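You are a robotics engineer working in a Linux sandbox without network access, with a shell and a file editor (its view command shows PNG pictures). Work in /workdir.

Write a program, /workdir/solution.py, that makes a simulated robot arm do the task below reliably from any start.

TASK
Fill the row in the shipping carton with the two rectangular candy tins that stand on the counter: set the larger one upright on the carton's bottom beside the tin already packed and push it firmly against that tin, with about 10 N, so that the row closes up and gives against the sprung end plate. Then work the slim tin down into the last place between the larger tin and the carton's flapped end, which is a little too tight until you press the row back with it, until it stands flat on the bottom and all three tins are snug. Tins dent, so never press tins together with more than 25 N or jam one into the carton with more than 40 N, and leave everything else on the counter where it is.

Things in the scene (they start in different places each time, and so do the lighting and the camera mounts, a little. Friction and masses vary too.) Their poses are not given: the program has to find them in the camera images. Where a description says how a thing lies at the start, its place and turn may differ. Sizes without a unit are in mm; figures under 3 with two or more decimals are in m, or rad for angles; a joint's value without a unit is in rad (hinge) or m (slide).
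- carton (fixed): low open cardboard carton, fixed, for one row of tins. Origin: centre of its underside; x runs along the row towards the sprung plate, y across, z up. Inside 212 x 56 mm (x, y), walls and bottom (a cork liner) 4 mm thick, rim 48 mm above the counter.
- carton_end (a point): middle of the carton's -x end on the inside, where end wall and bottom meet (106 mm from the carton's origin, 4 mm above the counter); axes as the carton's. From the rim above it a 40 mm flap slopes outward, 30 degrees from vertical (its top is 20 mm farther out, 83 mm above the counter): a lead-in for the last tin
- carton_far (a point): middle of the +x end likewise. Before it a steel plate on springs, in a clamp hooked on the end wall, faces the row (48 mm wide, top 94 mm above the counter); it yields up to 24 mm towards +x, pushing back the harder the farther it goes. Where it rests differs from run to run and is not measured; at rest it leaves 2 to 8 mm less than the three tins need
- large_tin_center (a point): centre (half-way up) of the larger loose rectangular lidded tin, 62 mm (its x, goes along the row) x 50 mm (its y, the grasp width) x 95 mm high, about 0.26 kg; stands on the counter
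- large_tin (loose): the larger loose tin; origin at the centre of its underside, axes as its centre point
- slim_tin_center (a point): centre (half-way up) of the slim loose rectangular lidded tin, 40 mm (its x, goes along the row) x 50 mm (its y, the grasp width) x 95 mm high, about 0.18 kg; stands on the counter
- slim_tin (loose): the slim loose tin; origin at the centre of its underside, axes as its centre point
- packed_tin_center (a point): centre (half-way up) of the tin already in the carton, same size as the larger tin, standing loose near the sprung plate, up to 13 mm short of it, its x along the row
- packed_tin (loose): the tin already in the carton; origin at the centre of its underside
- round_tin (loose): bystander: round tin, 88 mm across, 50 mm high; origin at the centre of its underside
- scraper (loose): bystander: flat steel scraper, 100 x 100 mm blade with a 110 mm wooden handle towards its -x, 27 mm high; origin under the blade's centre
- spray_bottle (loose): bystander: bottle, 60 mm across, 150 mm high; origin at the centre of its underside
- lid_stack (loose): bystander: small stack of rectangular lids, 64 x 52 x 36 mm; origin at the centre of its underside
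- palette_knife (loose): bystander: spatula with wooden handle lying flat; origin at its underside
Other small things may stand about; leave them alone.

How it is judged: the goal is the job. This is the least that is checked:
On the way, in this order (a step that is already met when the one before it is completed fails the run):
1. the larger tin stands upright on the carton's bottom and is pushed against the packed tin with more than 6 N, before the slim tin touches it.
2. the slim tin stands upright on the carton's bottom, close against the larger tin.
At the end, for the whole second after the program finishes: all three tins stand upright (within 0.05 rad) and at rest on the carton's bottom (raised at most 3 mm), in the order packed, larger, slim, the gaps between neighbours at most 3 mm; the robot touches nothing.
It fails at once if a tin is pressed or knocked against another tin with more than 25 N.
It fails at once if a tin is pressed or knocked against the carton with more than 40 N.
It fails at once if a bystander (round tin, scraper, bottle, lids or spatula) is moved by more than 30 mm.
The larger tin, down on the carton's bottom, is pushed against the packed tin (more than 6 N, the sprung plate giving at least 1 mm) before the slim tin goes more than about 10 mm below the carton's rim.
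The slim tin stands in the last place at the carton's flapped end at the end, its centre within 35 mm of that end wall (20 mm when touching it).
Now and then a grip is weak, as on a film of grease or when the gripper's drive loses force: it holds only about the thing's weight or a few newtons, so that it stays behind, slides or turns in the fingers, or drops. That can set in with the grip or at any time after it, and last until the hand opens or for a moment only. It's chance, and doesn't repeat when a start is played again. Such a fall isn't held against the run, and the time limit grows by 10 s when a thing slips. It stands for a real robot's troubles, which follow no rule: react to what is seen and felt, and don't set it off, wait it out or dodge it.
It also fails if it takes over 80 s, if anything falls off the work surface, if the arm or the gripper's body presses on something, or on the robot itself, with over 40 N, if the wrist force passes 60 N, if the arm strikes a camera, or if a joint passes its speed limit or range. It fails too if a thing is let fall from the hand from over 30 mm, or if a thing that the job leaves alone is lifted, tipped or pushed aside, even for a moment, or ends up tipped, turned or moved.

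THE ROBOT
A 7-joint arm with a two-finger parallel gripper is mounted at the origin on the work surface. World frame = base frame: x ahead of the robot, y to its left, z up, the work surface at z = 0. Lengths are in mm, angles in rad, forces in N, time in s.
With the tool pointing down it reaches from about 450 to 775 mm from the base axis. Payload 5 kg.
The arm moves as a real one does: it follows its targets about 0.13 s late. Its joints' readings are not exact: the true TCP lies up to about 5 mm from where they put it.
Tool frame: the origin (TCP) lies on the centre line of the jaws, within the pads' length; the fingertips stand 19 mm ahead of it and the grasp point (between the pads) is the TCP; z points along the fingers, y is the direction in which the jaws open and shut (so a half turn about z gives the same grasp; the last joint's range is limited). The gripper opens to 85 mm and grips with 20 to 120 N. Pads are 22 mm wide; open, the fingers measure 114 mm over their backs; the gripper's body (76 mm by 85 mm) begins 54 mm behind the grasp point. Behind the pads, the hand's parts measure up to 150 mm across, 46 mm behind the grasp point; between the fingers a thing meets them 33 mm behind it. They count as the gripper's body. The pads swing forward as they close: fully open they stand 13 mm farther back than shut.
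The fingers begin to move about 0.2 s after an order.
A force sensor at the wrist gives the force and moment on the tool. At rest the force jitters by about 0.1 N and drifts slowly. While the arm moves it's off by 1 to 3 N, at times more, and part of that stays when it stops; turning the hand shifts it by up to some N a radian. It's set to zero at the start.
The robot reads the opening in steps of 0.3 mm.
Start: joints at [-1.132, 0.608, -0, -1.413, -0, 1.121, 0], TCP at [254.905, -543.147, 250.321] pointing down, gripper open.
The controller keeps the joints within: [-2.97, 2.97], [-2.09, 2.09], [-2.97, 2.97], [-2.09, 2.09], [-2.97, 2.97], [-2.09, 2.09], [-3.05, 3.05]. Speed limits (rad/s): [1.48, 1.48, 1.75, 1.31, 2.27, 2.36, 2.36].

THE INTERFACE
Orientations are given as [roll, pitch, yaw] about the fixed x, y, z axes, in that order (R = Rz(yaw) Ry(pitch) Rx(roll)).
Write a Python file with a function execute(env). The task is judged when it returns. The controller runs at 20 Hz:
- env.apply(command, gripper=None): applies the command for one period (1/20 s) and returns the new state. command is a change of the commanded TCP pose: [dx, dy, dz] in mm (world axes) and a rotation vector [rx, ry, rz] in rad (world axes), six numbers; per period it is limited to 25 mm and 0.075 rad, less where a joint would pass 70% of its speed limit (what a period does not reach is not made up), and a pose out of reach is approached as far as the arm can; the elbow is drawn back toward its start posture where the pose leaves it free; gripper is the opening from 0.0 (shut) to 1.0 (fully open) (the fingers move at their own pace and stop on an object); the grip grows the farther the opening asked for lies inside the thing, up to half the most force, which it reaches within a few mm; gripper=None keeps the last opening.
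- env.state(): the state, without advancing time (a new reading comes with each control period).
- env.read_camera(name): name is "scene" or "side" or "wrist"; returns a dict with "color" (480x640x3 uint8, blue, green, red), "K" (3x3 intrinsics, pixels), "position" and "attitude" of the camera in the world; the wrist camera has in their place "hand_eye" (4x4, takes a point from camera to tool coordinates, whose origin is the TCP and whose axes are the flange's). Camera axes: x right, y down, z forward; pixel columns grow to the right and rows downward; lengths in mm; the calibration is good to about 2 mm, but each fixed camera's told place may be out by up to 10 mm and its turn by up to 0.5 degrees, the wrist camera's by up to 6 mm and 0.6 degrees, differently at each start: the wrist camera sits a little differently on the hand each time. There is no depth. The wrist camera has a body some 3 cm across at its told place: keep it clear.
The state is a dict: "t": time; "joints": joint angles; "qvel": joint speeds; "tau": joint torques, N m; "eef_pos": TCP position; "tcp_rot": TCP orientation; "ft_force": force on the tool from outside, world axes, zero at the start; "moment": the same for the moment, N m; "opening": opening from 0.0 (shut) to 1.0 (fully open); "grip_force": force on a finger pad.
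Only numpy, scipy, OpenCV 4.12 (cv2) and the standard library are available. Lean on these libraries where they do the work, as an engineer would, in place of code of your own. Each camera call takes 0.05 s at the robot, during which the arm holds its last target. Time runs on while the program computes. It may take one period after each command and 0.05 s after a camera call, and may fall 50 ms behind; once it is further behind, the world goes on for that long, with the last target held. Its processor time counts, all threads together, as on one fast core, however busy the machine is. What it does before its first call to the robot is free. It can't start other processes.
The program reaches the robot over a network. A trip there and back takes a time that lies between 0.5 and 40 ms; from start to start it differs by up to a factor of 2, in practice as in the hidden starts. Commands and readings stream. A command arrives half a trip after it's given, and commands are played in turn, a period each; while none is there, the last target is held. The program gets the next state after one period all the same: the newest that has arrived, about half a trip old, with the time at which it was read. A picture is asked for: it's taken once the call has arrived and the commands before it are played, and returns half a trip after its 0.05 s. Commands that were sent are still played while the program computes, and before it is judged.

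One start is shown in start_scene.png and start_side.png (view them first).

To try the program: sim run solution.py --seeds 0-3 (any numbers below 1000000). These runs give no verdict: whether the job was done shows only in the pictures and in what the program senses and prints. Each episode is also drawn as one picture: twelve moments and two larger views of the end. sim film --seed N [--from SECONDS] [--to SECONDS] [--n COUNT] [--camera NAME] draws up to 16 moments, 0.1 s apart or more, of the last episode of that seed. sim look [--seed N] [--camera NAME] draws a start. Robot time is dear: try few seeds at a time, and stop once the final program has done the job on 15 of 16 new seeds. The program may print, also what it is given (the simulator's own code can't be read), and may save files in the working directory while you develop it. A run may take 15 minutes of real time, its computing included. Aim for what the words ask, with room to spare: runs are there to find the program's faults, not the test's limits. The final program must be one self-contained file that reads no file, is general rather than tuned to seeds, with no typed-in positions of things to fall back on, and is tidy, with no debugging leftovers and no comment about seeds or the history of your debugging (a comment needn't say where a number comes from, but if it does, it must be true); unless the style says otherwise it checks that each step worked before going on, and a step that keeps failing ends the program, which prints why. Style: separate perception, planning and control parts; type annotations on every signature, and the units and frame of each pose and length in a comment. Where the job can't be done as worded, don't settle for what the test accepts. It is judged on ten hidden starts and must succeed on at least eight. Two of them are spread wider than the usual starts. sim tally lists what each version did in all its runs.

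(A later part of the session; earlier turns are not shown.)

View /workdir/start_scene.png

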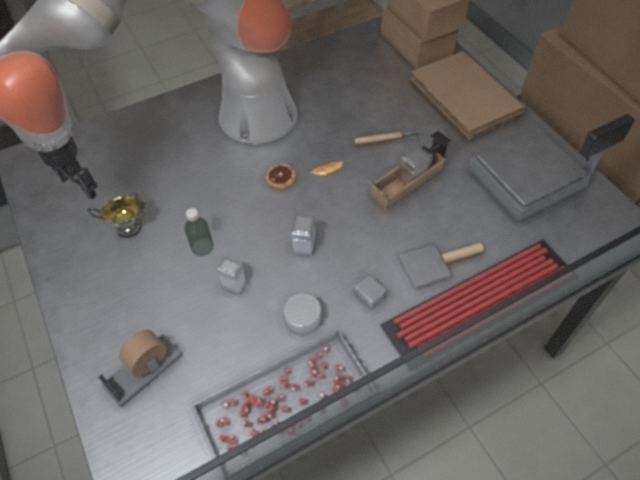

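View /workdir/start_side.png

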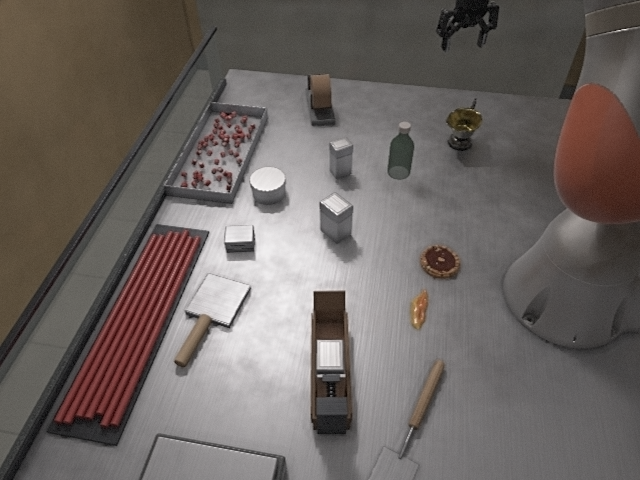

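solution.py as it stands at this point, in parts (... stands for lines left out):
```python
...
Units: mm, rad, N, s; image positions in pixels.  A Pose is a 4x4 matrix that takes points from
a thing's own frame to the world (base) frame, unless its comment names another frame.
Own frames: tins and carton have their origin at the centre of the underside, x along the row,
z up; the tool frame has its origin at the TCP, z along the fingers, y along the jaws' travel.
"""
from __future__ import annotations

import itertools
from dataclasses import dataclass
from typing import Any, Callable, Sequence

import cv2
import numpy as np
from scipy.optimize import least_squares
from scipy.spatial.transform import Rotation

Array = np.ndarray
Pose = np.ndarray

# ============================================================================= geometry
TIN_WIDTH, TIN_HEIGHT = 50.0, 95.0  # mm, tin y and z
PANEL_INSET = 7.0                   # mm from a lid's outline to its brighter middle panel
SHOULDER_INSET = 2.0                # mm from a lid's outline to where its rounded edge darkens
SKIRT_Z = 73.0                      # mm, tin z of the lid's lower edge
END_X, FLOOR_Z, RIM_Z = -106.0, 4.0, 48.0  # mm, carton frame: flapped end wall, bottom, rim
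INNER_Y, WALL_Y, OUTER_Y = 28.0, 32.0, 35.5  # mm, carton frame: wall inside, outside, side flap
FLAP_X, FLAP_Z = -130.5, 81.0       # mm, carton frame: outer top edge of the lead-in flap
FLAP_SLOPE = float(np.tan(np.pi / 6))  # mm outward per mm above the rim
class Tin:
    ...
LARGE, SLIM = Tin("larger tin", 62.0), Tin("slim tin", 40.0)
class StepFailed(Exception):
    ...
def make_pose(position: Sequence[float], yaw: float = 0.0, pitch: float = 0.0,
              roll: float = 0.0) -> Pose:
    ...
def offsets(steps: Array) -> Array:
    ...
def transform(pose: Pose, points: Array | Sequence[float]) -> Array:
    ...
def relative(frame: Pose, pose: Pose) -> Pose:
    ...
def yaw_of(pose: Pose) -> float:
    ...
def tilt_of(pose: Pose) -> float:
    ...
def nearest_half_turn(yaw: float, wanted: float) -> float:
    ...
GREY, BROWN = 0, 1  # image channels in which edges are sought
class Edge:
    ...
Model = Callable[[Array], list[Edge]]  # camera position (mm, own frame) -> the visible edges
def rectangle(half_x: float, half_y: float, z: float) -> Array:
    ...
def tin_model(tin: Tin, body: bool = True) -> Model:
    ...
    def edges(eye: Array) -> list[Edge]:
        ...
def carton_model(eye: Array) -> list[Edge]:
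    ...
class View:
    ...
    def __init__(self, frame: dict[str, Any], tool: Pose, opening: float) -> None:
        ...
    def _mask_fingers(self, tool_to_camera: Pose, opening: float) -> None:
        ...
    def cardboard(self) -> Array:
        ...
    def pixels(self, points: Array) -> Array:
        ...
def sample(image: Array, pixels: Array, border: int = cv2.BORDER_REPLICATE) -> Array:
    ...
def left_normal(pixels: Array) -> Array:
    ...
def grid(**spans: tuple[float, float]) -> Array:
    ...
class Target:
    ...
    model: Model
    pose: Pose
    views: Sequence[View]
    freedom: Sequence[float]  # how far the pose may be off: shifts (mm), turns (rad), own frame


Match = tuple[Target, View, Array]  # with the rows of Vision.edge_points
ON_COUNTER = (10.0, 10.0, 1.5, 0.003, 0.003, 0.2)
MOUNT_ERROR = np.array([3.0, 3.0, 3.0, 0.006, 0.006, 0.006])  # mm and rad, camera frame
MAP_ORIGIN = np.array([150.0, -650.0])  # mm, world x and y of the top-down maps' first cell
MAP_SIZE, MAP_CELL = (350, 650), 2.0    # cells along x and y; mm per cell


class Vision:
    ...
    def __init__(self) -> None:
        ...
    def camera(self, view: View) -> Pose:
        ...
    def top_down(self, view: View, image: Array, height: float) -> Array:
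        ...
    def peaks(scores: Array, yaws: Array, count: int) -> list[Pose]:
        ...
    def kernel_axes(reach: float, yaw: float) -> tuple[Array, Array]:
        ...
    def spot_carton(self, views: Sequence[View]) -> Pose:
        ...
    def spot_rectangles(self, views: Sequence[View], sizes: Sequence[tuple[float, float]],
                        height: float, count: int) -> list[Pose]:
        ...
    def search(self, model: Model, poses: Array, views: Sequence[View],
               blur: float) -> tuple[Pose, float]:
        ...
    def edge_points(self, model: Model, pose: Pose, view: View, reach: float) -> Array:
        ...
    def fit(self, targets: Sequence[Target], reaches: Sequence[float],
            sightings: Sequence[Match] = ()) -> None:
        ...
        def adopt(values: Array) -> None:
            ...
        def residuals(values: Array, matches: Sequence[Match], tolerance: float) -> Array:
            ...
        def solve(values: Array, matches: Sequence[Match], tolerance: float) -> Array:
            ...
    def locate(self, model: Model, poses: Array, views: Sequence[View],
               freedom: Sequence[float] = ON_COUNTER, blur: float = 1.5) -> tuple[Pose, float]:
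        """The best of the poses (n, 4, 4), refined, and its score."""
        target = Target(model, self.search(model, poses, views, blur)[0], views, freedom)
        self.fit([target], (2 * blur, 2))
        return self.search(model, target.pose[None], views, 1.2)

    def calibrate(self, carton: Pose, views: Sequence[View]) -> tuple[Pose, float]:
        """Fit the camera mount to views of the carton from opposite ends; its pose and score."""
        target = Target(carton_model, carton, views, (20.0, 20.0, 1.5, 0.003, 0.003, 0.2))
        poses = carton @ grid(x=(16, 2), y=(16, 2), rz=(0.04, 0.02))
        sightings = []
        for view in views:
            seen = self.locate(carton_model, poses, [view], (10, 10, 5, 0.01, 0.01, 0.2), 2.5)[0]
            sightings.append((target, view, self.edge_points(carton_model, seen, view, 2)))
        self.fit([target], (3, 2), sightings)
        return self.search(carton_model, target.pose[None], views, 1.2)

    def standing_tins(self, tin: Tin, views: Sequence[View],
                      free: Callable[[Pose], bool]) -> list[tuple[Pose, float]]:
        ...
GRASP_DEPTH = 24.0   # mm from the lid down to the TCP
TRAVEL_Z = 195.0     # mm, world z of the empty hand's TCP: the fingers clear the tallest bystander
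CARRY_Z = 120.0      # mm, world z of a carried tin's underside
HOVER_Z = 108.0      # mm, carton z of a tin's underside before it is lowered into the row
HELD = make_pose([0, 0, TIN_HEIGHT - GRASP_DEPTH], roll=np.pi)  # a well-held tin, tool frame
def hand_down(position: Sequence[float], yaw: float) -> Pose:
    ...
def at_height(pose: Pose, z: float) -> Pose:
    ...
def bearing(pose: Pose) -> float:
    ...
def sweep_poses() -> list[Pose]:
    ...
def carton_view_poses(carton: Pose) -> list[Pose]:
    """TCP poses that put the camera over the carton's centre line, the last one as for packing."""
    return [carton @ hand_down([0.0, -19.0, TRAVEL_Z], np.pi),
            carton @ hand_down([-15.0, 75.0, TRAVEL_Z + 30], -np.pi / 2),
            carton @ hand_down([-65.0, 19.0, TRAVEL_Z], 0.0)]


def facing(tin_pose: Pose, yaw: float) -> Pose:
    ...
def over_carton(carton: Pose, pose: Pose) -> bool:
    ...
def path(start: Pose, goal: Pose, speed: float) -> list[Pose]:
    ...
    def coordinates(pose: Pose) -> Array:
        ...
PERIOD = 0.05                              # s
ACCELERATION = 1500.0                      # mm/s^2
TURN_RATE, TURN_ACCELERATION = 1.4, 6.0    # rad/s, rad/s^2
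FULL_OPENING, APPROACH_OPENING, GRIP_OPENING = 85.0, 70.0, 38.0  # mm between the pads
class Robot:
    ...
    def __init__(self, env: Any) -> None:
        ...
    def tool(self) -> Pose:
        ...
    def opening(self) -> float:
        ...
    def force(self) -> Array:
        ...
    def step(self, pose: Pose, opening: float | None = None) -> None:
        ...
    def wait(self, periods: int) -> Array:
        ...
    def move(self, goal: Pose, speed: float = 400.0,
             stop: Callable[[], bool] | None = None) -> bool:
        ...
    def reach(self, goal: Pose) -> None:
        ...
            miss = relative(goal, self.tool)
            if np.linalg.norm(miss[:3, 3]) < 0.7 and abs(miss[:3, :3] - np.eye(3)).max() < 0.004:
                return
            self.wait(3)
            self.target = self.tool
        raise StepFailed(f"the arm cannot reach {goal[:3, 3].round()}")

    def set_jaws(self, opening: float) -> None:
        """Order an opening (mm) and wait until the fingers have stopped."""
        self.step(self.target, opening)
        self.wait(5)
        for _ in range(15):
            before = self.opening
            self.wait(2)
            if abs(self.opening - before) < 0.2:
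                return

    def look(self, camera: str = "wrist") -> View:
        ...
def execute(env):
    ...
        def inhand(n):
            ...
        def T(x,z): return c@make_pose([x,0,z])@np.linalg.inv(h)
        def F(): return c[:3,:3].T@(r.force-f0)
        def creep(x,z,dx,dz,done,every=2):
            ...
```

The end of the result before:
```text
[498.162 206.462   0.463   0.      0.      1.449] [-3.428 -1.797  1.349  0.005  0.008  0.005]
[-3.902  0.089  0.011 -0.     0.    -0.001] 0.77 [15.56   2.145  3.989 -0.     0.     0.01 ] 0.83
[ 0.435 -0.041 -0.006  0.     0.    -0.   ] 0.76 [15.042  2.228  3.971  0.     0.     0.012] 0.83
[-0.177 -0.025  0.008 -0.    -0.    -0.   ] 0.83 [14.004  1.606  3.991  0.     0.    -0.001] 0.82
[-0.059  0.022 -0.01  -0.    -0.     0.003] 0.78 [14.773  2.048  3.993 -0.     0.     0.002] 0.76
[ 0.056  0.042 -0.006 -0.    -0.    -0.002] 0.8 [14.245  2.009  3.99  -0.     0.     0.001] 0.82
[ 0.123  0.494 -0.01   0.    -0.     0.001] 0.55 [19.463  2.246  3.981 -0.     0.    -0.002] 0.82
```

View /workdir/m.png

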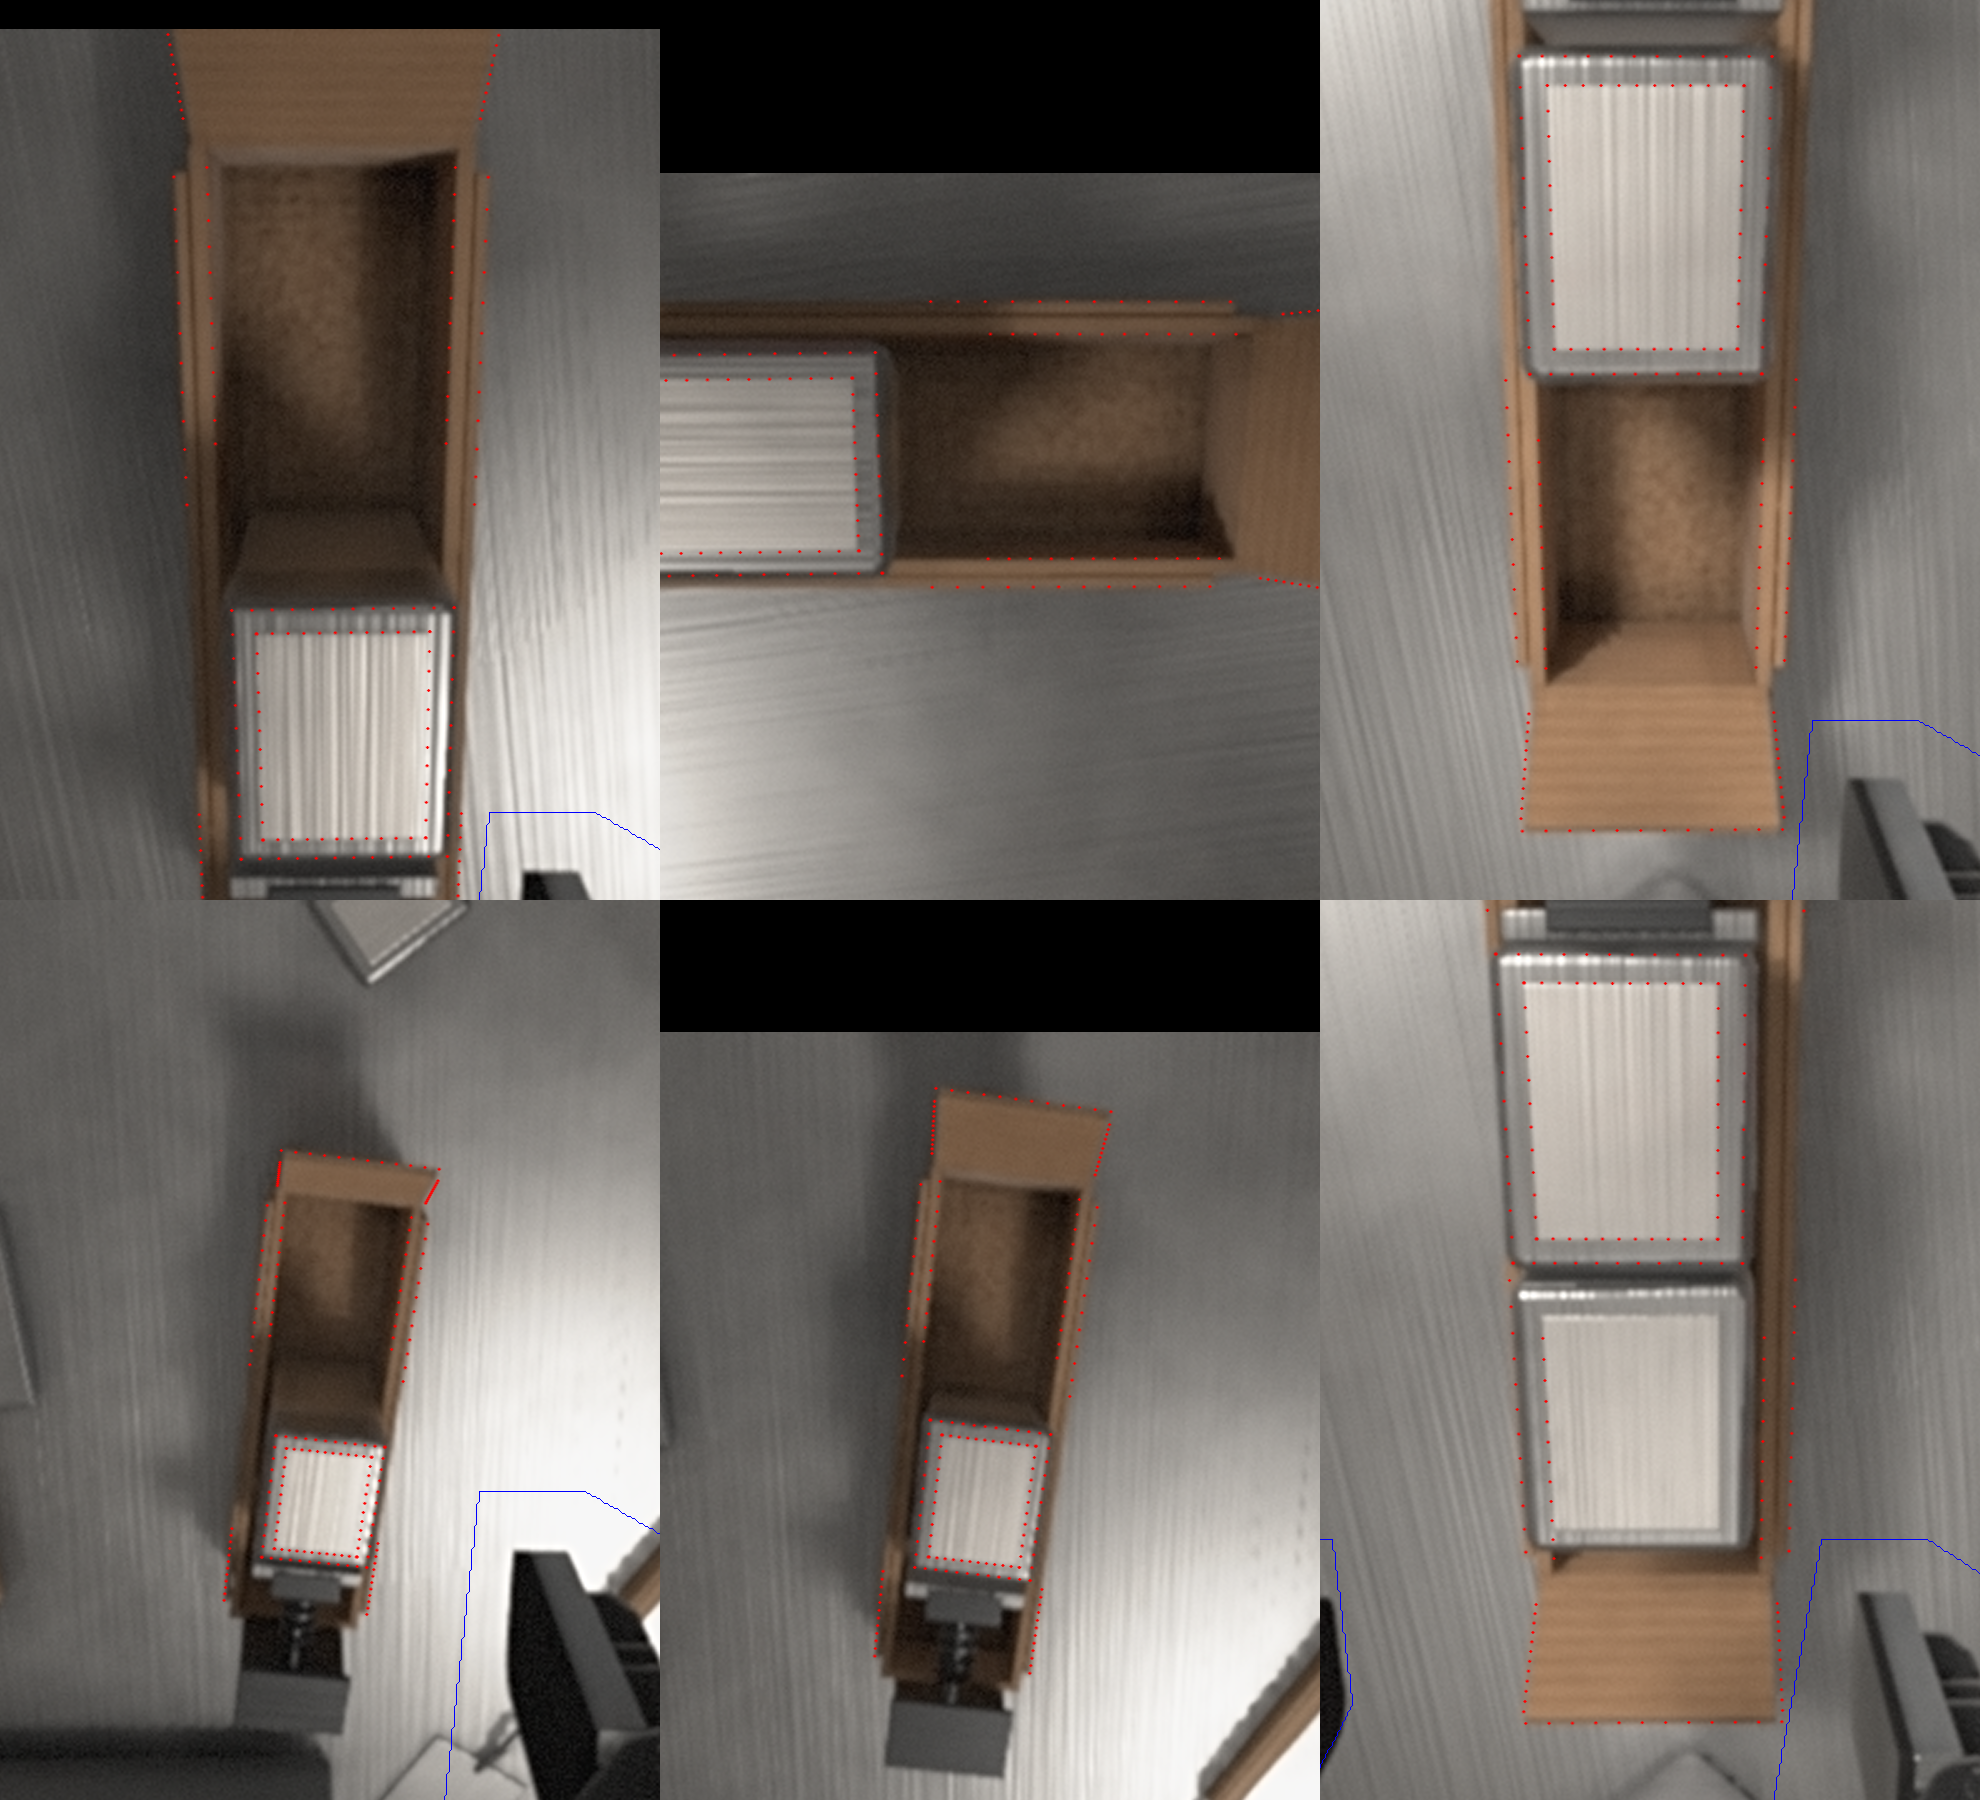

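```bash
cd /workdir; python3 - <<'E'
s=open('part1.py').read()
s=s.replace("(20.0, 20.0, 1.5, 0.003, 0.003, 0.2)","(20.0, 20.0, 0.01, 1e-4, 1e-4, 0.2)")
s=s.replace("ON_COUNTER = (10.0, 10.0, 1.5, 0.003, 0.003, 0.2)","STANDING = (10.0, 10.0, 0.3, 1e-4, 1e-4, 0.2)  # freedom of a thing on a known level\nLOOSE = (10.0, 10.0, 10.0, 0.05, 0.2, 0.1)     # freedom of a thing that may lean or be stuck").replace("ON_COUNTER","STANDING")
s=s.rstrip()+'''

    def track_in_hand(self, tin: Tin, held: Pose, before: View, now: View,
                      front_hidden: bool) -> Pose:
        """The tin's pose (tool frame) now, given its pose (tool frame) in an earlier picture.

        Between flat pads it can only slide in x and z and turn about y, which moves its cross
        edges up or down the picture.
        """
        tool_to_camera = relative(self.camera(now), now.tool)
        front = tin.length / 2
        outline = np.linspace([front - 14, 0, TIN_HEIGHT], [front, 0, TIN_HEIGHT], 40)
        if not front_hidden:
            outline = np.r_[outline, np.linspace([front, 0, TIN_HEIGHT - 2], [front, 0, -6], 80)]
        band = now.pixels(transform(tool_to_camera @ held, [[front, 12, 0], [front, -12, 0]]))
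        columns = slice(*np.sort(band[:, 0]).astype(int))

        def edge_strength(view: View, poses: Array) -> Array:
            grey = view.channels[GREY][:, columns].mean(axis=1)
            slope = gaussian_filter1d(abs(np.gradient(grey)), 1.5)
            in_camera = (tool_to_camera @ poses)[:, 1:3] @ np.c_[outline, np.ones(len(outline))].T
            rows = in_camera[:, 0] / in_camera[:, 1] * view.K[1, 1] + view.K[1, 2]
            strength = np.interp(rows, np.arange(len(slope)), slope / (slope + 0.012))
            strength -= strength.mean(axis=1, keepdims=True)
            return strength / (np.linalg.norm(strength, axis=1, keepdims=True) + 1e-9)

        slips = grid(x=(8, 1), z=(32, 1), ry=(0.16, 0.02))
        likeness = edge_strength(now, slips @ held) @ edge_strength(before, held[None])[0]
        size = abs(slips[:, 0, 3]) + 0.3 * abs(slips[:, 2, 3]) + 60 * abs(slips[:, 0, 2])  # mm
        return slips[np.argmax(likeness - 0.04 * np.sqrt(size))] @ held


'''
open('part1.py','w').write(s)
s=open('part0.py').read()
s=s.replace("from scipy.optimize","from scipy.ndimage import gaussian_filter1d\nfrom scipy.optimize").replace("import itertools\n","")
open('part0.py','w').write(s)
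s=open('part2.py').read()
s=s.replace("hand_down([0.0, -19.0, TRAVEL_Z], np.pi)","hand_down([-40.0, -19.0, TRAVEL_Z], np.pi)").replace("[-15.0, 75.0, TRAVEL_Z + 30]","[-50.0, 75.0, TRAVEL_Z + 30]")
s=s.replace('''def path(''','''def in_row(carton: Pose, tin_pose: Pose) -> bool:
    """Whether the tin stands between the carton's walls, below the rim."""
    return over_carton(carton, tin_pose) and tin_pose[2, 3] < RIM_Z - 4 and tilt_of(tin_pose) < 0.1


def slim_entry(larger_x: float) -> Array:
    """Where (mm, carton frame) the slim tin hangs just clear of the larger tin and of the flap."""
    x = larger_x - LARGE.length / 2 - 4.0 - SLIM.length / 2
    overhang = END_X - (x - SLIM.length / 2)
    return np.array([x, 0.0, np.clip(RIM_Z + (overhang + 3.0) / FLAP_SLOPE, RIM_Z + 8, FLAP_Z + 6)])


def path(''')
s=s.replace('''    def set_jaws(''','''    def creep(self, direction: Array, distance: float, speed: float, stop: Callable[[], bool],
              lift: Callable[[], float] = lambda: 0.0) -> bool:
        """Move along a unit vector (world) at speed (mm/s) until stop(); False after distance (mm).

        lift() gives the mm to rise in each period.
        """
        count = max(int(np.ceil(distance / (speed * PERIOD))), 0)
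        for _ in range(count):
            self.step(make_pose(direction * distance / count + [0, 0, lift()]) @ self.target)
            if stop():
                return True
        return False

    def set_jaws(''')
open('part2.py','w').write(s)
E
cat > part3.py <<'E'
ATTEMPTS = 4
TOUCH_SPEED = 3.5    # mm/s: the arm is stiff, so a hard surface has to be met slowly
TOUCH_FORCE = 4.0    # N
PUSH_FORCE = 10.0    # N, to close up the row
PRESS_LIMIT = 19.0   # N, the most the slim tin may press the row with
WEAK_GRIP = 35.0     # N on a pad; a sound grip gives about 60
SLIP_LIMIT = 2.5     # mm that a tin's lid or foot may shift in the hand
SEEN = 0.4           # least edge score of a thing that counts as found
DOWN = np.array([0.0, 0.0, -1.0])  # world


class Packer:
    """The job, step by step; a step that did not work raises StepFailed."""

    def __init__(self, robot: Robot) -> None:
        self.robot = robot
        self.vision = Vision()
        self.carton = np.eye(4)                # world
        self.packed_x = 0.0                    # mm, carton x of the packed tin
        self.last_known: dict[Tin, Pose] = {}  # world
        self.held = HELD                       # the tin in the hand, tool frame
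        self.grip_view: View | None = None     # the picture that shows it so
        self.support_z: float | None = None    # mm, world z of what is under it while it hangs free
        self.tare = np.zeros(3)                # N, world axes

    # ---- finding things

    def survey(self) -> None:
        """Find the carton and the tins, and calibrate the wrist camera."""
        side = self.robot.look("side")
        sweep = self.views_from(sweep_poses())
        rough = self.vision.spot_carton([side, *sweep])
        nearest = sorted(sweep, key=lambda v: np.linalg.norm((v.tool - rough)[:2, 3]))[:2]
        steps = grid(x=(21, 3), y=(12, 3), rz=(0.1, 0.025))
        rough = self.vision.locate(carton_model, rough @ steps, nearest, blur=2.0)[0]
        close = self.views_from(carton_view_poses(rough))
        self.carton, score = self.vision.calibrate(rough, close + nearest)
        LOG('carton',P(self.carton),score,P(self.vision.mount))
        if score < SEEN:
            raise StepFailed("the carton was not found")
        self.packed_x = self.row_place(LARGE, 16.0, 16.0, close)
        for tin in (LARGE, SLIM):
            self.last_known[tin] = self.spot_tin(tin, sweep)[0]

    def views_from(self, poses: Sequence[Pose]) -> list[View]:
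        views = []
        for pose in poses:
            self.robot.reach(pose)
            views.append(self.robot.look())
        return views

    def spot_tin(self, tin: Tin, views: Sequence[View]) -> tuple[Pose, float]:
        """The likeliest pose of the tin standing on the counter, and its score."""
        def free(pose: Pose) -> bool:
            return not over_carton(self.carton, pose) and all(
                np.linalg.norm((pose - known)[:2, 3]) > 40.0
                for other, known in self.last_known.items() if other is not tin)

        found = self.vision.standing_tins(tin, views, free)
        LOG(tin.name,[(P(p)[[0,1,5]],round(s,2)) for p,s in found])
        if not found:
            raise StepFailed(f"the {tin.name} was not found")
        return found[0]

    def row_place(self, tin: Tin, x: float, reach: float, views: Sequence[View]) -> float:
        """Carton x (mm) of a tin that should stand on the carton's bottom within reach (mm) of x."""
        poses = self.carton @ make_pose([x, 0, FLOOR_Z]) @ grid(x=(reach, 1), y=(3, 1), rz=(0.08, 0.04))
        pose, score = self.vision.locate(tin_model(tin, body=False), poses, views)
        LOG('row',tin.name,P(relative(self.carton,pose)),round(score,2))
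        if score < SEEN:
            raise StepFailed("a tin is not at its place in the row")
        return float(relative(self.carton, pose)[0, 3])

    def inspect_on_counter(self, tin: Tin, guess: Pose) -> tuple[Pose, float]:
        guess = facing(guess, bearing(guess) + 0.7)
        views = self.views_from([hand_down([*guess[:2, 3], TRAVEL_Z], yaw_of(guess))])
        steps = grid(x=(9, 1), y=(9, 1), rz=(0.09, 0.03))
        return self.vision.locate(tin_model(tin), guess @ steps, views)

    def inspect_in_carton(self, tin: Tin) -> tuple[Pose, float]:
        """Pose and score of a tin that stands, leans or is stuck in the carton's open end."""
        views = self.views_from([self.carton @ hand_down([-100.0, y, 250.0], 0.0) for y in (-50, 90)])
        lid = make_pose([0, 0, TIN_HEIGHT])
        middle = make_pose([-95.0 if tin is SLIM else -70.0, 0.0, 38.0])
        steps = grid(x=(36, 2), y=(2, 2), z=(36, 3), ry=(0.45, 0.15))
        poses = self.carton @ middle @ lid @ steps @ np.linalg.inv(lid)
        rough = self.vision.search(tin_model(tin, body=False), poses, views, 2.5)[0]
        steps = grid(x=(2, 1), y=(2, 1), z=(2, 2), ry=(0.15, 0.025), rz=(0.06, 0.06))
        model = tin_model(tin, body=rough[2, 3] > RIM_Z - 15)
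        pose, score = self.vision.locate(model, rough @ lid @ steps @ np.linalg.inv(lid), views, LOOSE)
        LOG('in carton',P(relative(self.carton,pose)),score)
        if in_row(self.carton, pose):
            pose = make_pose((pose @ lid)[:3, 3] + TIN_HEIGHT * DOWN, yaw_of(pose))
        return pose, score

    def find(self, tin: Tin) -> Pose:
        """The tin's pose from close by: where it was last, or else wherever it has ended up."""
        last = self.last_known[tin]
        searches = [lambda: self.inspect_on_counter(tin, make_pose([*last[:2, 3], 0], yaw_of(last))),
                    lambda: self.inspect_on_counter(tin, self.spot_tin(tin, self.views_from(sweep_poses()))[0])]
        searches.insert(0 if over_carton(self.carton, last) else 2, lambda: self.inspect_in_carton(tin))
        for search in searches:
            pose, score = search()
            LOG('find',P(pose),round(score,2))
            if score >= SEEN:
                return pose
        raise StepFailed(f"the {tin.name} cannot be found")

    # ---- holding a tin

    def felt(self) -> Array:
        """Contact force on the held tin, N, carton axes."""
        return self.carton[:3, :3].T @ (self.robot.force - self.tare)

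    def place(self) -> Array:
        """Commanded position (mm, carton frame) of the held tin."""
        return relative(self.carton, self.robot.target @ self.held)[:3, 3]

    def hand_for(self, place: Sequence[float]) -> Pose:
        """TCP pose that has the held tin upright at a position (mm, carton frame)."""
        return self.carton @ make_pose(place) @ np.linalg.inv(self.held)

    def hand_empty(self) -> bool:
        return self.robot.opening < GRIP_OPENING + 4

    def grip_weak(self) -> bool:
        return self.robot.state["grip_force"] < WEAK_GRIP

    def supported(self) -> bool:
        """Whether the held tin is borne from below, beyond what rubbing on a neighbour explains."""
        force = self.felt()
        return bool(force[2] > TOUCH_FORCE + 0.6 * max(-force[0], 0.0))

    def check_grip(self, tin: Tin, front_hidden: bool = False) -> None:
        """Fail if the tin has left the hand, has shifted in it or is held too weakly."""
        if self.hand_empty():
            raise StepFailed("it slipped out of the hand")
        before = self.held
        now = self.vision.track_in_hand(tin, before, self.grip_view, self.robot.look(), front_hidden)
        ends = [[0, 0, 0], [0, 0, TIN_HEIGHT]]
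        LOG('grip',P(now@np.linalg.inv(before))[[0,2,4]],round(self.robot.state['grip_force']),self.place(),self.felt())
        if np.linalg.norm(transform(now, ends) - transform(before, ends), axis=1).max() > SLIP_LIMIT:
            self.held = before if front_hidden else now
            raise StepFailed("it shifted in the hand")
        if self.grip_weak():
            raise StepFailed("the grip has gone weak")

    def grasp(self, tin: Tin, pose: Pose) -> None:
        robot = self.robot
        self.held, self.support_z = HELD, None
        hand = pose @ np.linalg.inv(HELD)
        robot.step(robot.target, APPROACH_OPENING)
        if over_carton(self.carton, pose):
            robot.reach(hand @ make_pose([0, 0, -70.0]))
        self.tare = robot.force
        if not robot.move(hand, 160.0, lambda: np.linalg.norm(self.felt()) > 12.0):
            raise StepFailed("the fingers met something on the way down")
        robot.set_jaws(GRIP_OPENING)
        if abs(robot.opening - TIN_WIDTH) > 4.0:
            raise StepFailed(f"the jaws closed to {robot.opening:.0f} mm")
        self.grip_view = robot.look()

    def carry(self, tin: Tin, x: float) -> None:
        """Lift the tin and bring it above carton x (mm)."""
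        robot = self.robot
        start = robot.target
        self.support_z = (start @ self.held)[2, 3]
        for rise in (15.0, CARRY_Z - self.support_z):
            robot.move(make_pose([0, 0, rise]) @ start, 200.0, self.grip_weak)
            self.check_grip(tin)
        if robot.move(self.hand_for([x, 0.0, CARRY_Z]), 350.0, self.hand_empty):
            robot.reach(self.hand_for([x, 0.0, CARRY_Z]))
            self.tare = robot.wait(3)

    def touch_down(self, z: float, margin: float, speed: float) -> bool:
        """Lower the tin at speed (mm/s), but feel for a surface within margin (mm) of world z (mm).

        True if the tin met something.
        """
        robot = self.robot
        drop = (robot.target @ self.held)[2, 3] - z - margin
        if drop > 0 and not robot.move(make_pose(drop * DOWN) @ robot.target, speed, self.supported):
            return True
        if not robot.creep(DOWN, 2 * margin + min(drop, 0.0), TOUCH_SPEED, self.supported):
            return False
        robot.step(at_height(robot.target, robot.tool[2, 3]))
        return True

    def release(self, tin: Tin) -> None:
        """Open the hand and draw it back above everything."""
        robot = self.robot
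        robot.set_jaws(APPROACH_OPENING)
        self.last_known[tin] = robot.target @ self.held
        robot.move(robot.target @ make_pose([0, 0, -55.0]), 200.0)
        robot.move(at_height(robot.target, max(TRAVEL_Z, robot.target[2, 3])))

    def give_up_grip(self, tin: Tin) -> None:
        """After a failed step: set the tin down on what is below it, if it hangs, and let go."""
        if self.support_z is not None and not self.hand_empty():
            self.tare = self.robot.wait(3)
            self.touch_down(self.support_z, 8.0, 80.0)
        self.release(tin)

    # ---- packing

    def pass_rim(self, nudge: float) -> None:
        """Lower the tin past the rim; if it catches, try beside that and nudge (mm) along the row."""
        x, y, _ = self.place()
        for tries, aside in enumerate((0.0, 2.0, -2.0)):
            if tries:
                self.robot.move(self.hand_for([x + tries * nudge, y + aside, self.place()[2] + 3]), 15.0)
            if not self.touch_down(RIM_Z, 2.5, 70.0):
                return
            LOG('caught',self.place(),self.felt())
        raise StepFailed("it does not pass the carton's rim")

    def seat(self, speed: float) -> None:
        """Lower the tin onto the carton's bottom at up to speed (mm/s)."""
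        landed = self.touch_down(FLOOR_Z, 3.5, speed)
        self.support_z = None
        LOG('seat',landed,self.place(),self.felt())
        if not landed or self.place()[2] > FLOOR_Z + 3.0:
            raise StepFailed("it did not come down on the carton's bottom")

    def along_row(self, distance: float, speed: float, stop: Callable[[], bool]) -> bool:
        """Slide the tin along carton x (mm, mm/s), resting lightly on the bottom, until stop()."""
        return self.robot.creep(np.sign(distance) * self.carton[:3, 0], abs(distance), speed, stop,
                                lambda: 0.003 * (self.felt()[2] - 2.5))

    def pack_larger(self, pose: Pose) -> None:
        if not in_row(self.carton, pose):
            self.carry(LARGE, (END_X + self.packed_x - LARGE.length / 2) / 2)
            self.support_z = FLOOR_Z
            self.check_grip(LARGE)
            self.pass_rim(0.0)
        self.seat(60.0)
        closed_x = END_X + SLIM.length + LARGE.length / 2  # mm, carton x of the tin in the full row
        self.along_row(closed_x - 10.0 - self.place()[0], 16.0, lambda: self.felt()[0] < -6.0)
        pushed = self.along_row(closed_x + 14.0 - self.place()[0], 8.0,
                                lambda: self.felt()[0] < -PUSH_FORCE)
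        self.robot.wait(8)
        try:
            self.check_grip(LARGE, front_hidden=True)
        finally:
            self.along_row(closed_x - 8.0 - self.place()[0], 12.0, lambda: self.felt()[0] > -0.5)
        if not pushed:
            raise StepFailed("the row did not push back")

    def pack_slim(self, pose: Pose) -> None:
        robot = self.robot
        clear_x = END_X + SLIM.length / 2 + 2.5  # mm, carton x at which it clears the end wall
        if not in_row(self.carton, pose):
            entry = slim_entry(relative(self.carton, self.last_known[LARGE])[0, 3])
            self.carry(SLIM, entry[0])
            self.support_z = entry[2] - 5.0
            self.check_grip(SLIM)
            if not robot.move(self.hand_for(entry), 60.0, self.supported):
                raise StepFailed("it met something above the carton")
            self.tare = robot.wait(5)
            robot.creep(self.carton[:3, 0], clear_x - entry[0], 10.0,
                        lambda: self.felt()[0] < -PRESS_LIMIT)
            robot.wait(3)
            self.check_grip(SLIM, front_hidden=True)
            self.pass_rim(1.0)
        self.seat(40.0)
        self.check_grip(SLIM, front_hidden=True)
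        self.along_row(-5.0, 4.0, lambda: self.felt()[0] > -2.0)
        LOG('eased',self.place(),self.felt())

    def check_row(self, tin: Tin) -> None:
        """See that the tins packed so far stand on the carton's bottom, one against the next."""
        views = self.views_from([self.carton @ hand_down([-55.0, 19.0, TRAVEL_Z], 0.0)])
        larger_x = self.row_place(LARGE, END_X + SLIM.length + LARGE.length / 2 - 4, 12.0, views)
        self.packed_x = self.row_place(LARGE, larger_x + LARGE.length, 8.0, views)
        self.last_known[LARGE] = self.carton @ make_pose([larger_x, 0, FLOOR_Z])
        gaps = [self.packed_x - larger_x - LARGE.length]
        if tin is SLIM:
            slim_x = self.row_place(SLIM, END_X + SLIM.length / 2, 4.0, views)
            gaps.append(larger_x - slim_x - (LARGE.length + SLIM.length) / 2)
        if max(gaps) > 3.0:
            raise StepFailed(f"the row has a gap of {max(gaps):.0f} mm")

    def pack(self, tin: Tin, put_in: Callable[[Pose], None]) -> None:
        """Pack one tin, taking a fresh grip after each failed try."""
        for _ in range(ATTEMPTS):
            pose = self.find(tin)
            try:
                self.grasp(tin, pose)
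                put_in(pose)
            except StepFailed as failure:
                print(f"{tin.name}: {failure}")
                self.give_up_grip(tin)
                continue
            self.release(tin)
            try:
                self.check_row(tin)
                return
            except StepFailed as failure:
                print(f"{tin.name}: {failure}")
        raise StepFailed(f"the {tin.name} is not packed after {ATTEMPTS} tries")


def execute(env: Any) -> None:
    cv2.setNumThreads(1)
    packer = Packer(Robot(env))
    try:
        packer.survey()
        packer.pack(LARGE, packer.pack_larger)
        packer.pack(SLIM, packer.pack_slim)
    except StepFailed as failure:
        print(f"Stopped: {failure}")
    else:
        print("The row is full and snug.")
E
cat > mk.sh <<'E'
cat part0.py part1.py part2.py part3.py | grep -v '^ *LOG(' > solution.py; cat part0.py part1.py part2.py part3.py wrap.py > dev.py
E
sed -i '/^HOVER_Z/d' part2.py
sh mk.sh; sim run dev.py --seeds 0-3
```

```text
seed 0: ran (51.27 s, 2.32 s of it while the program computed)
  peaks (forces smoothed over 0.04 s; joint_speed as a share of its limit): {'wrist_N': 22.13, 'joint_speed': 0.69}
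  printed:
    12.71 carton [498.279 206.883   0.045  -0.      0.      1.45 ] 0.7862886768820566 [-3.096 -3.11   1.805  0.002  0.008  0.004]
    12.71 row larger tin [14.189  1.935  4.988 -0.     0.     0.006] 0.81
    13.24 larger tin [(array([ 521.793, -313.019,    0.937]), 0.52), (array([474.521, -17.481,   0.652]), 0.28), (array([512.438, 335.513,   1.429]), 0.14), (array([513.825, 382.931,  -0.029]), 0.02)]
    13.70 slim tin [(array([473.192, -18.312,   2.208]), 0.73), (array([ 749.908, -180.756,    1.589]), 0.13), (array([766.697, -18.34 ,   1.553]), 0.12), (array([667.883, 438.122,   0.004]), 0.11)]
    15.82 find [ 520.682 -313.88    -0.261   -0.      -0.       0.939] 0.51
    18.00 grip [0. 0. 0.] 63 [-514.251  -85.101   14.693] [-0.247  0.194 -1.234]
    18.94 grip [0. 0. 0.] 63 [-514.251  -85.101  119.954] [-0.369  0.254 -1.422]
    21.50 grip [0. 0. 0.] 63 [-61.406  -0.    120.   ] [ 0.063  0.05  -0.115]
    26.75 seat True [-61.405   0.      3.45 ] [-2.085  2.828 12.995]
    29.47 grip [0. 0. 0.] 63 [-35.557   0.      3.634] [-10.737   0.641   4.685]
    32.33 row larger tin [-43.533   0.284   3.781   0.      0.     -0.003] 0.79
    32.33 row larger tin [18.979  1.927  3.748  0.     0.    -0.002] 0.82
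    34.19 find [473.513 -19.001  -0.279  -0.     -0.      2.208] 0.67
    36.41 grip [0. 0. 0.] 62 [-227.222   -2.682   14.675] [-0.275 -0.09  -1.437]
    37.27 grip [0. 0. 0.] 62 [-227.222   -2.682  119.954] [-0.292 -0.081 -0.646]
    38.79 grip [0. 0. 0.] 62 [-98.533  -0.    120.   ] [0.105 0.207 0.022]
    41.96 grip [0. 0. 0.] 62 [-83.5    -0.     74.903] [-12.402  -0.507   2.632]
    46.56 seat True [-83.5     0.      4.026] [-14.57    4.117  20.905]
    46.62 grip [0. 0. 0.] 64 [-83.5     0.      4.026] [-14.177   3.436  15.188]
    47.58 eased [-87.3     0.      4.157] [-0.766  0.594  0.999]
    49.89 row larger tin [-35.851   0.268   3.686   0.     -0.     -0.001] 0.8
    49.89 row larger tin [26.708  1.932  3.795  0.     0.    -0.002] 0.82
    49.89 row slim tin [-87.52    0.011   3.83   -0.     -0.     -0.001] 0.75
    The row is full and snug.
    49.89 saved 363478
seed 1: ran (51.57 s, 2.34 s of it while the program computed)
  peaks (forces smoothed over 0.04 s; joint_speed as a share of its limit): {'wrist_N': 26.33, 'joint_speed': 0.64}
  printed:
    12.71 carton [437.691 196.962   0.037   0.     -0.      1.399] 0.7565048199616174 [ 3.524 -2.253  2.204  0.002  0.002  0.004]
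    12.71 row larger tin [16.682 -0.301  3.642 -0.     0.     0.012] 0.6
    13.22 larger tin [(array([ 437.633, -170.395,    0.721]), 0.53), (array([716.402, 194.819,   1.576]), 0.33), (array([ 515.784, -252.514,   -0.055]), 0.23), (array([ 468.678, -205.51 ,    0.478]), -0.05)]
    13.68 slim tin [(array([ 517.156, -252.447,    1.521]), 0.47), (array([716.465, 184.265,   1.578]), 0.31), (array([765.127, -17.987,   1.552]), 0.17), (array([847.034, 371.696,   0.003]), 0.06)]
    15.23 find [ 437.856 -170.436   -0.161   -0.      -0.       0.724] 0.53
    17.36 grip [0. 0. 0.] 62 [-361.966  -62.94    14.802] [ 0.066 -0.607 -1.647]
    18.23 grip [0. 0. 0.] 62 [-361.966  -62.94   119.963] [-0.184  0.266 -0.079]
    20.20 grip [0. 0. 0.] 62 [-60.159   0.    120.   ] [-0.068 -0.012  0.078]
    25.35 seat True [-60.159  -0.      3.924] [-1.287  4.308 23.76 ]
    28.51 grip [0. 0. 0.] 63 [-31.     -0.      4.178] [-10.966  -0.586   4.106]
    31.72 row larger tin [-41.492   0.419   3.561  -0.     -0.      0.   ] 0.74
    31.72 row larger tin [22.505  0.096  3.58  -0.    -0.    -0.008] 0.63
    33.62 find [ 517.593 -252.976   -0.314   -0.      -0.       1.526] 0.54
    35.83 grip [0. 0. 0.] 62 [-429.667 -155.607   14.649] [-0.226 -0.476 -0.68 ]
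    36.74 grip [0. 0. 0.] 62 [-429.667 -155.607  119.963] [-0.859 -0.653  0.332]
    39.00 grip [0. 0. 0.] 62 [-96.492   0.    120.   ] [ 0.027  0.036 -0.163]
    42.01 grip [0. 0. 0.] 62 [-83.5    -0.     71.368] [-9.553 -0.627  1.62 ]
    46.76 seat True [-83.5   -0.     3.19] [-12.419   4.506  27.853]
    46.83 grip [0. 0. 0.] 65 [-83.5   -0.     3.19] [-11.608   3.66   20.046]
    47.88 eased [-87.7    -0.      3.309] [-0.476 -0.157  0.818]
    50.19 row larger tin [-36.213   0.505   3.477  -0.     -0.      0.002] 0.73
    50.19 row larger tin [25.602  0.096  3.678 -0.    -0.    -0.008] 0.63
    50.19 row slim tin [-87.41    0.244   3.724  -0.     -0.      0.003] 0.68
    The row is full and snug.
    50.19 saved 363157
seed 2: stopped at 61.93 s: the force at the wrist passed 60 N (61.93 s, 3.07 s of it while the program computed)
  peaks (forces smoothed over 0.04 s; joint_speed as a share of its limit): {'wrist_N': 65.88, 'joint_speed': 0.6}
  printed:
    12.68 carton [542.391 141.924  -0.144   0.      0.      1.37 ] 0.8100475810306401 [-0.831 -3.705 -0.694  0.001 -0.003 -0.005]
    12.68 row larger tin [13.393  1.084  4.656  0.     0.    -0.015] 0.61
    13.23 larger tin [(array([ 593.766, -302.199,   -0.012]), 0.45), (array([ 405.609, -194.823,    1.78 ]), 0.27), (array([524.11 , -15.155,   2.957]), -0.09), (array([524.594, 394.571,   0.01 ]), -0.11)]
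    13.70 slim tin [(array([ 406.154, -201.176,    0.209]), 0.6), (array([667.745, 435.978,   0.008]), 0.19), (array([515.992, 385.003,   1.594]), -0.02), (array([ 426.418, -240.115,    1.949]), -0.06)]
    15.56 find [ 592.307 -301.894   -0.157    0.      -0.      -0.022] 0.57
    17.77 grip [0.   1.   0.02] 64 [-424.955 -137.403   14.986] [-0.509  0.051 -2.365]
    18.69 grip [0.   1.   0.02] 64 [-424.955 -137.403  120.143] [-0.633 -0.162 -1.725]
    21.02 grip [0. 0. 0.] 63 [-61.804  -0.    120.   ] [-0.086 -0.087  0.04 ]
    26.27 seat True [-61.804  -0.      3.661] [-0.206  3.022 12.803]
    29.43 grip [0. 0. 0.] 64 [-32.41   -0.      3.858] [-11.313   1.003   4.24 ]
    32.54 row larger tin [-41.972   0.283   3.959  -0.      0.      0.007] 0.77
    32.54 row larger tin [22.177  1.101  4.053  0.     0.    -0.003] 0.74
    34.15 find [ 405.101 -200.74    -0.202   -0.      -0.       0.196] 0.43
    36.36 grip [0.   1.   0.02] 62 [-363.157   66.213   14.941] [ 0.074  1.041 -0.696]
    37.27 grip [0. 0. 0.] 62 [-363.157   66.213  120.143] [ 0.302  0.692 -0.923]
    39.21 grip [0.   0.   0.02] 62 [-96.972  -0.    120.   ] [ 0.067  0.017 -0.086]
    42.22 grip [-1.    7.    0.14] 62 [-83.5   0.   72.2] [-11.583   0.206   2.988]
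    slim tin: it shifted in the hand
    49.53 in carton [-85.873   1.283  52.189   0.01   -0.056  -0.003] 0.5661213305138517
    49.53 find [524.012  58.031  52.046   0.01   -0.056   1.367] 0.57
    52.23 grip [ 2.   -1.    0.04] 66 [-85.873   1.283  67.189] [-3.334 -0.541 -1.803]
    slim tin: it shifted in the hand
    57.80 in carton [-86.359   1.455  52.957   0.009  -0.032  -0.   ] 0.5886000622413121
    57.80 find [523.746  57.589  52.814   0.009  -0.032   1.37 ] 0.59
    60.51 grip [0. 0. 0.] 66 [-86.359   1.455  67.957] [-3.71  -0.808 -0.952]
    61.12 grip [ -8.   -22.    -0.02] 66 [-86.359   1.455 120.143] [-0.546 -0.13  -0.206]
    slim tin: it shifted in the hand
seed 3: ran (52.21 s, 2.08 s of it while the program computed)
  peaks (forces smoothed over 0.04 s; joint_speed as a share of its limit): {'wrist_N': 20.03, 'joint_speed': 0.55}
  printed:
    12.68 carton [547.276 210.614   0.118  -0.      0.      1.749] 0.7176062235599013 [-0.746  0.026  4.109  0.003  0.004  0.001]
    12.68 row larger tin [13.442  0.785  4.486 -0.     0.     0.004] 0.76
    13.18 larger tin [(array([ 547.623, -117.481,    1.687]), 0.59), (array([ 471.064, -276.112,    1.066]), 0.25), (array([707.191, 186.214,  -0.006]), 0.22), (array([ 755.786, -229.699,   -0.003]), 0.21)]
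    13.60 slim tin [(array([ 472.802, -283.988,    2.635]), 0.52), (array([666.516, 428.219,   1.819]), 0.23), (array([ 749.919, -188.512,    1.594]), 0.23), (array([520.017, 422.803,   1.574]), 0.13)]
    15.02 find [ 546.788 -118.196   -0.274   -0.      -0.       1.687] 0.62
    17.14 grip [0. 0. 0.] 62 [-323.528   58.702   14.607] [ 0.625 -0.716 -2.179]
    18.01 grip [0. 0. 0.] 62 [-323.528   58.702  119.881] [-0.189 -0.198 -1.346]
    19.79 grip [0. 0. 0.] 62 [-61.779  -0.    120.   ] [ 0.056 -0.109  0.016]
    24.89 seat True [-61.779   0.      3.914] [-0.871  3.043 11.257]
    27.80 grip [0. 0. 0.] 63 [-33.984   0.      4.024] [-10.474   1.17    3.202]
    30.82 row larger tin [-43.092   0.124   3.716  -0.     -0.     -0.   ] 0.75
    30.82 row larger tin [20.68   1.56   3.285  0.    -0.    -0.002] 0.77
    33.63 find [ 472.378 -283.635   -0.157    0.      -0.      -0.502] 0.59
    35.76 grip [0. 0. 0.] 62 [-473.177  161.231   14.724] [-0.208 -0.432 -0.235]
    36.62 grip [0. 0. 0.] 62 [-473.177  161.23   119.881] [0.429 0.523 0.571]
    39.71 grip [0. 0. 0.] 62 [-98.092  -0.    120.   ] [ 0.161 -0.109  0.138]
    42.82 grip [0. 1. 0.] 62 [-83.5   -0.    74.14] [-12.205   0.485   2.254]
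    47.37 seat True [-83.5     0.      4.306] [-12.43    4.768  18.578]
    47.42 grip [0. 1. 0.] 64 [-83.5     0.      4.306] [-12.013   3.624  11.759]
    48.52 eased [-87.9     0.      4.367] [-0.692 -0.078  2.483]
    50.84 row larger tin [-35.899   0.062   3.674  -0.     -0.      0.   ] 0.77
    50.84 row larger tin [26.624  1.457  3.386  0.     0.    -0.001] 0.78
    50.84 row slim tin [-87.313  -0.048   3.831  -0.      0.      0.008] 0.73
    The row is full and snug.
    50.84 saved 342935
seed 0 drawn, picture: /workdir/pics/film_10_0.png
seed 1 drawn, picture: /workdir/pics/film_10_1.png
seed 2 drawn, picture: /workdir/pics/film_10_2.png
seed 3 drawn, picture: /workdir/pics/film_10_3.png
4 run
```

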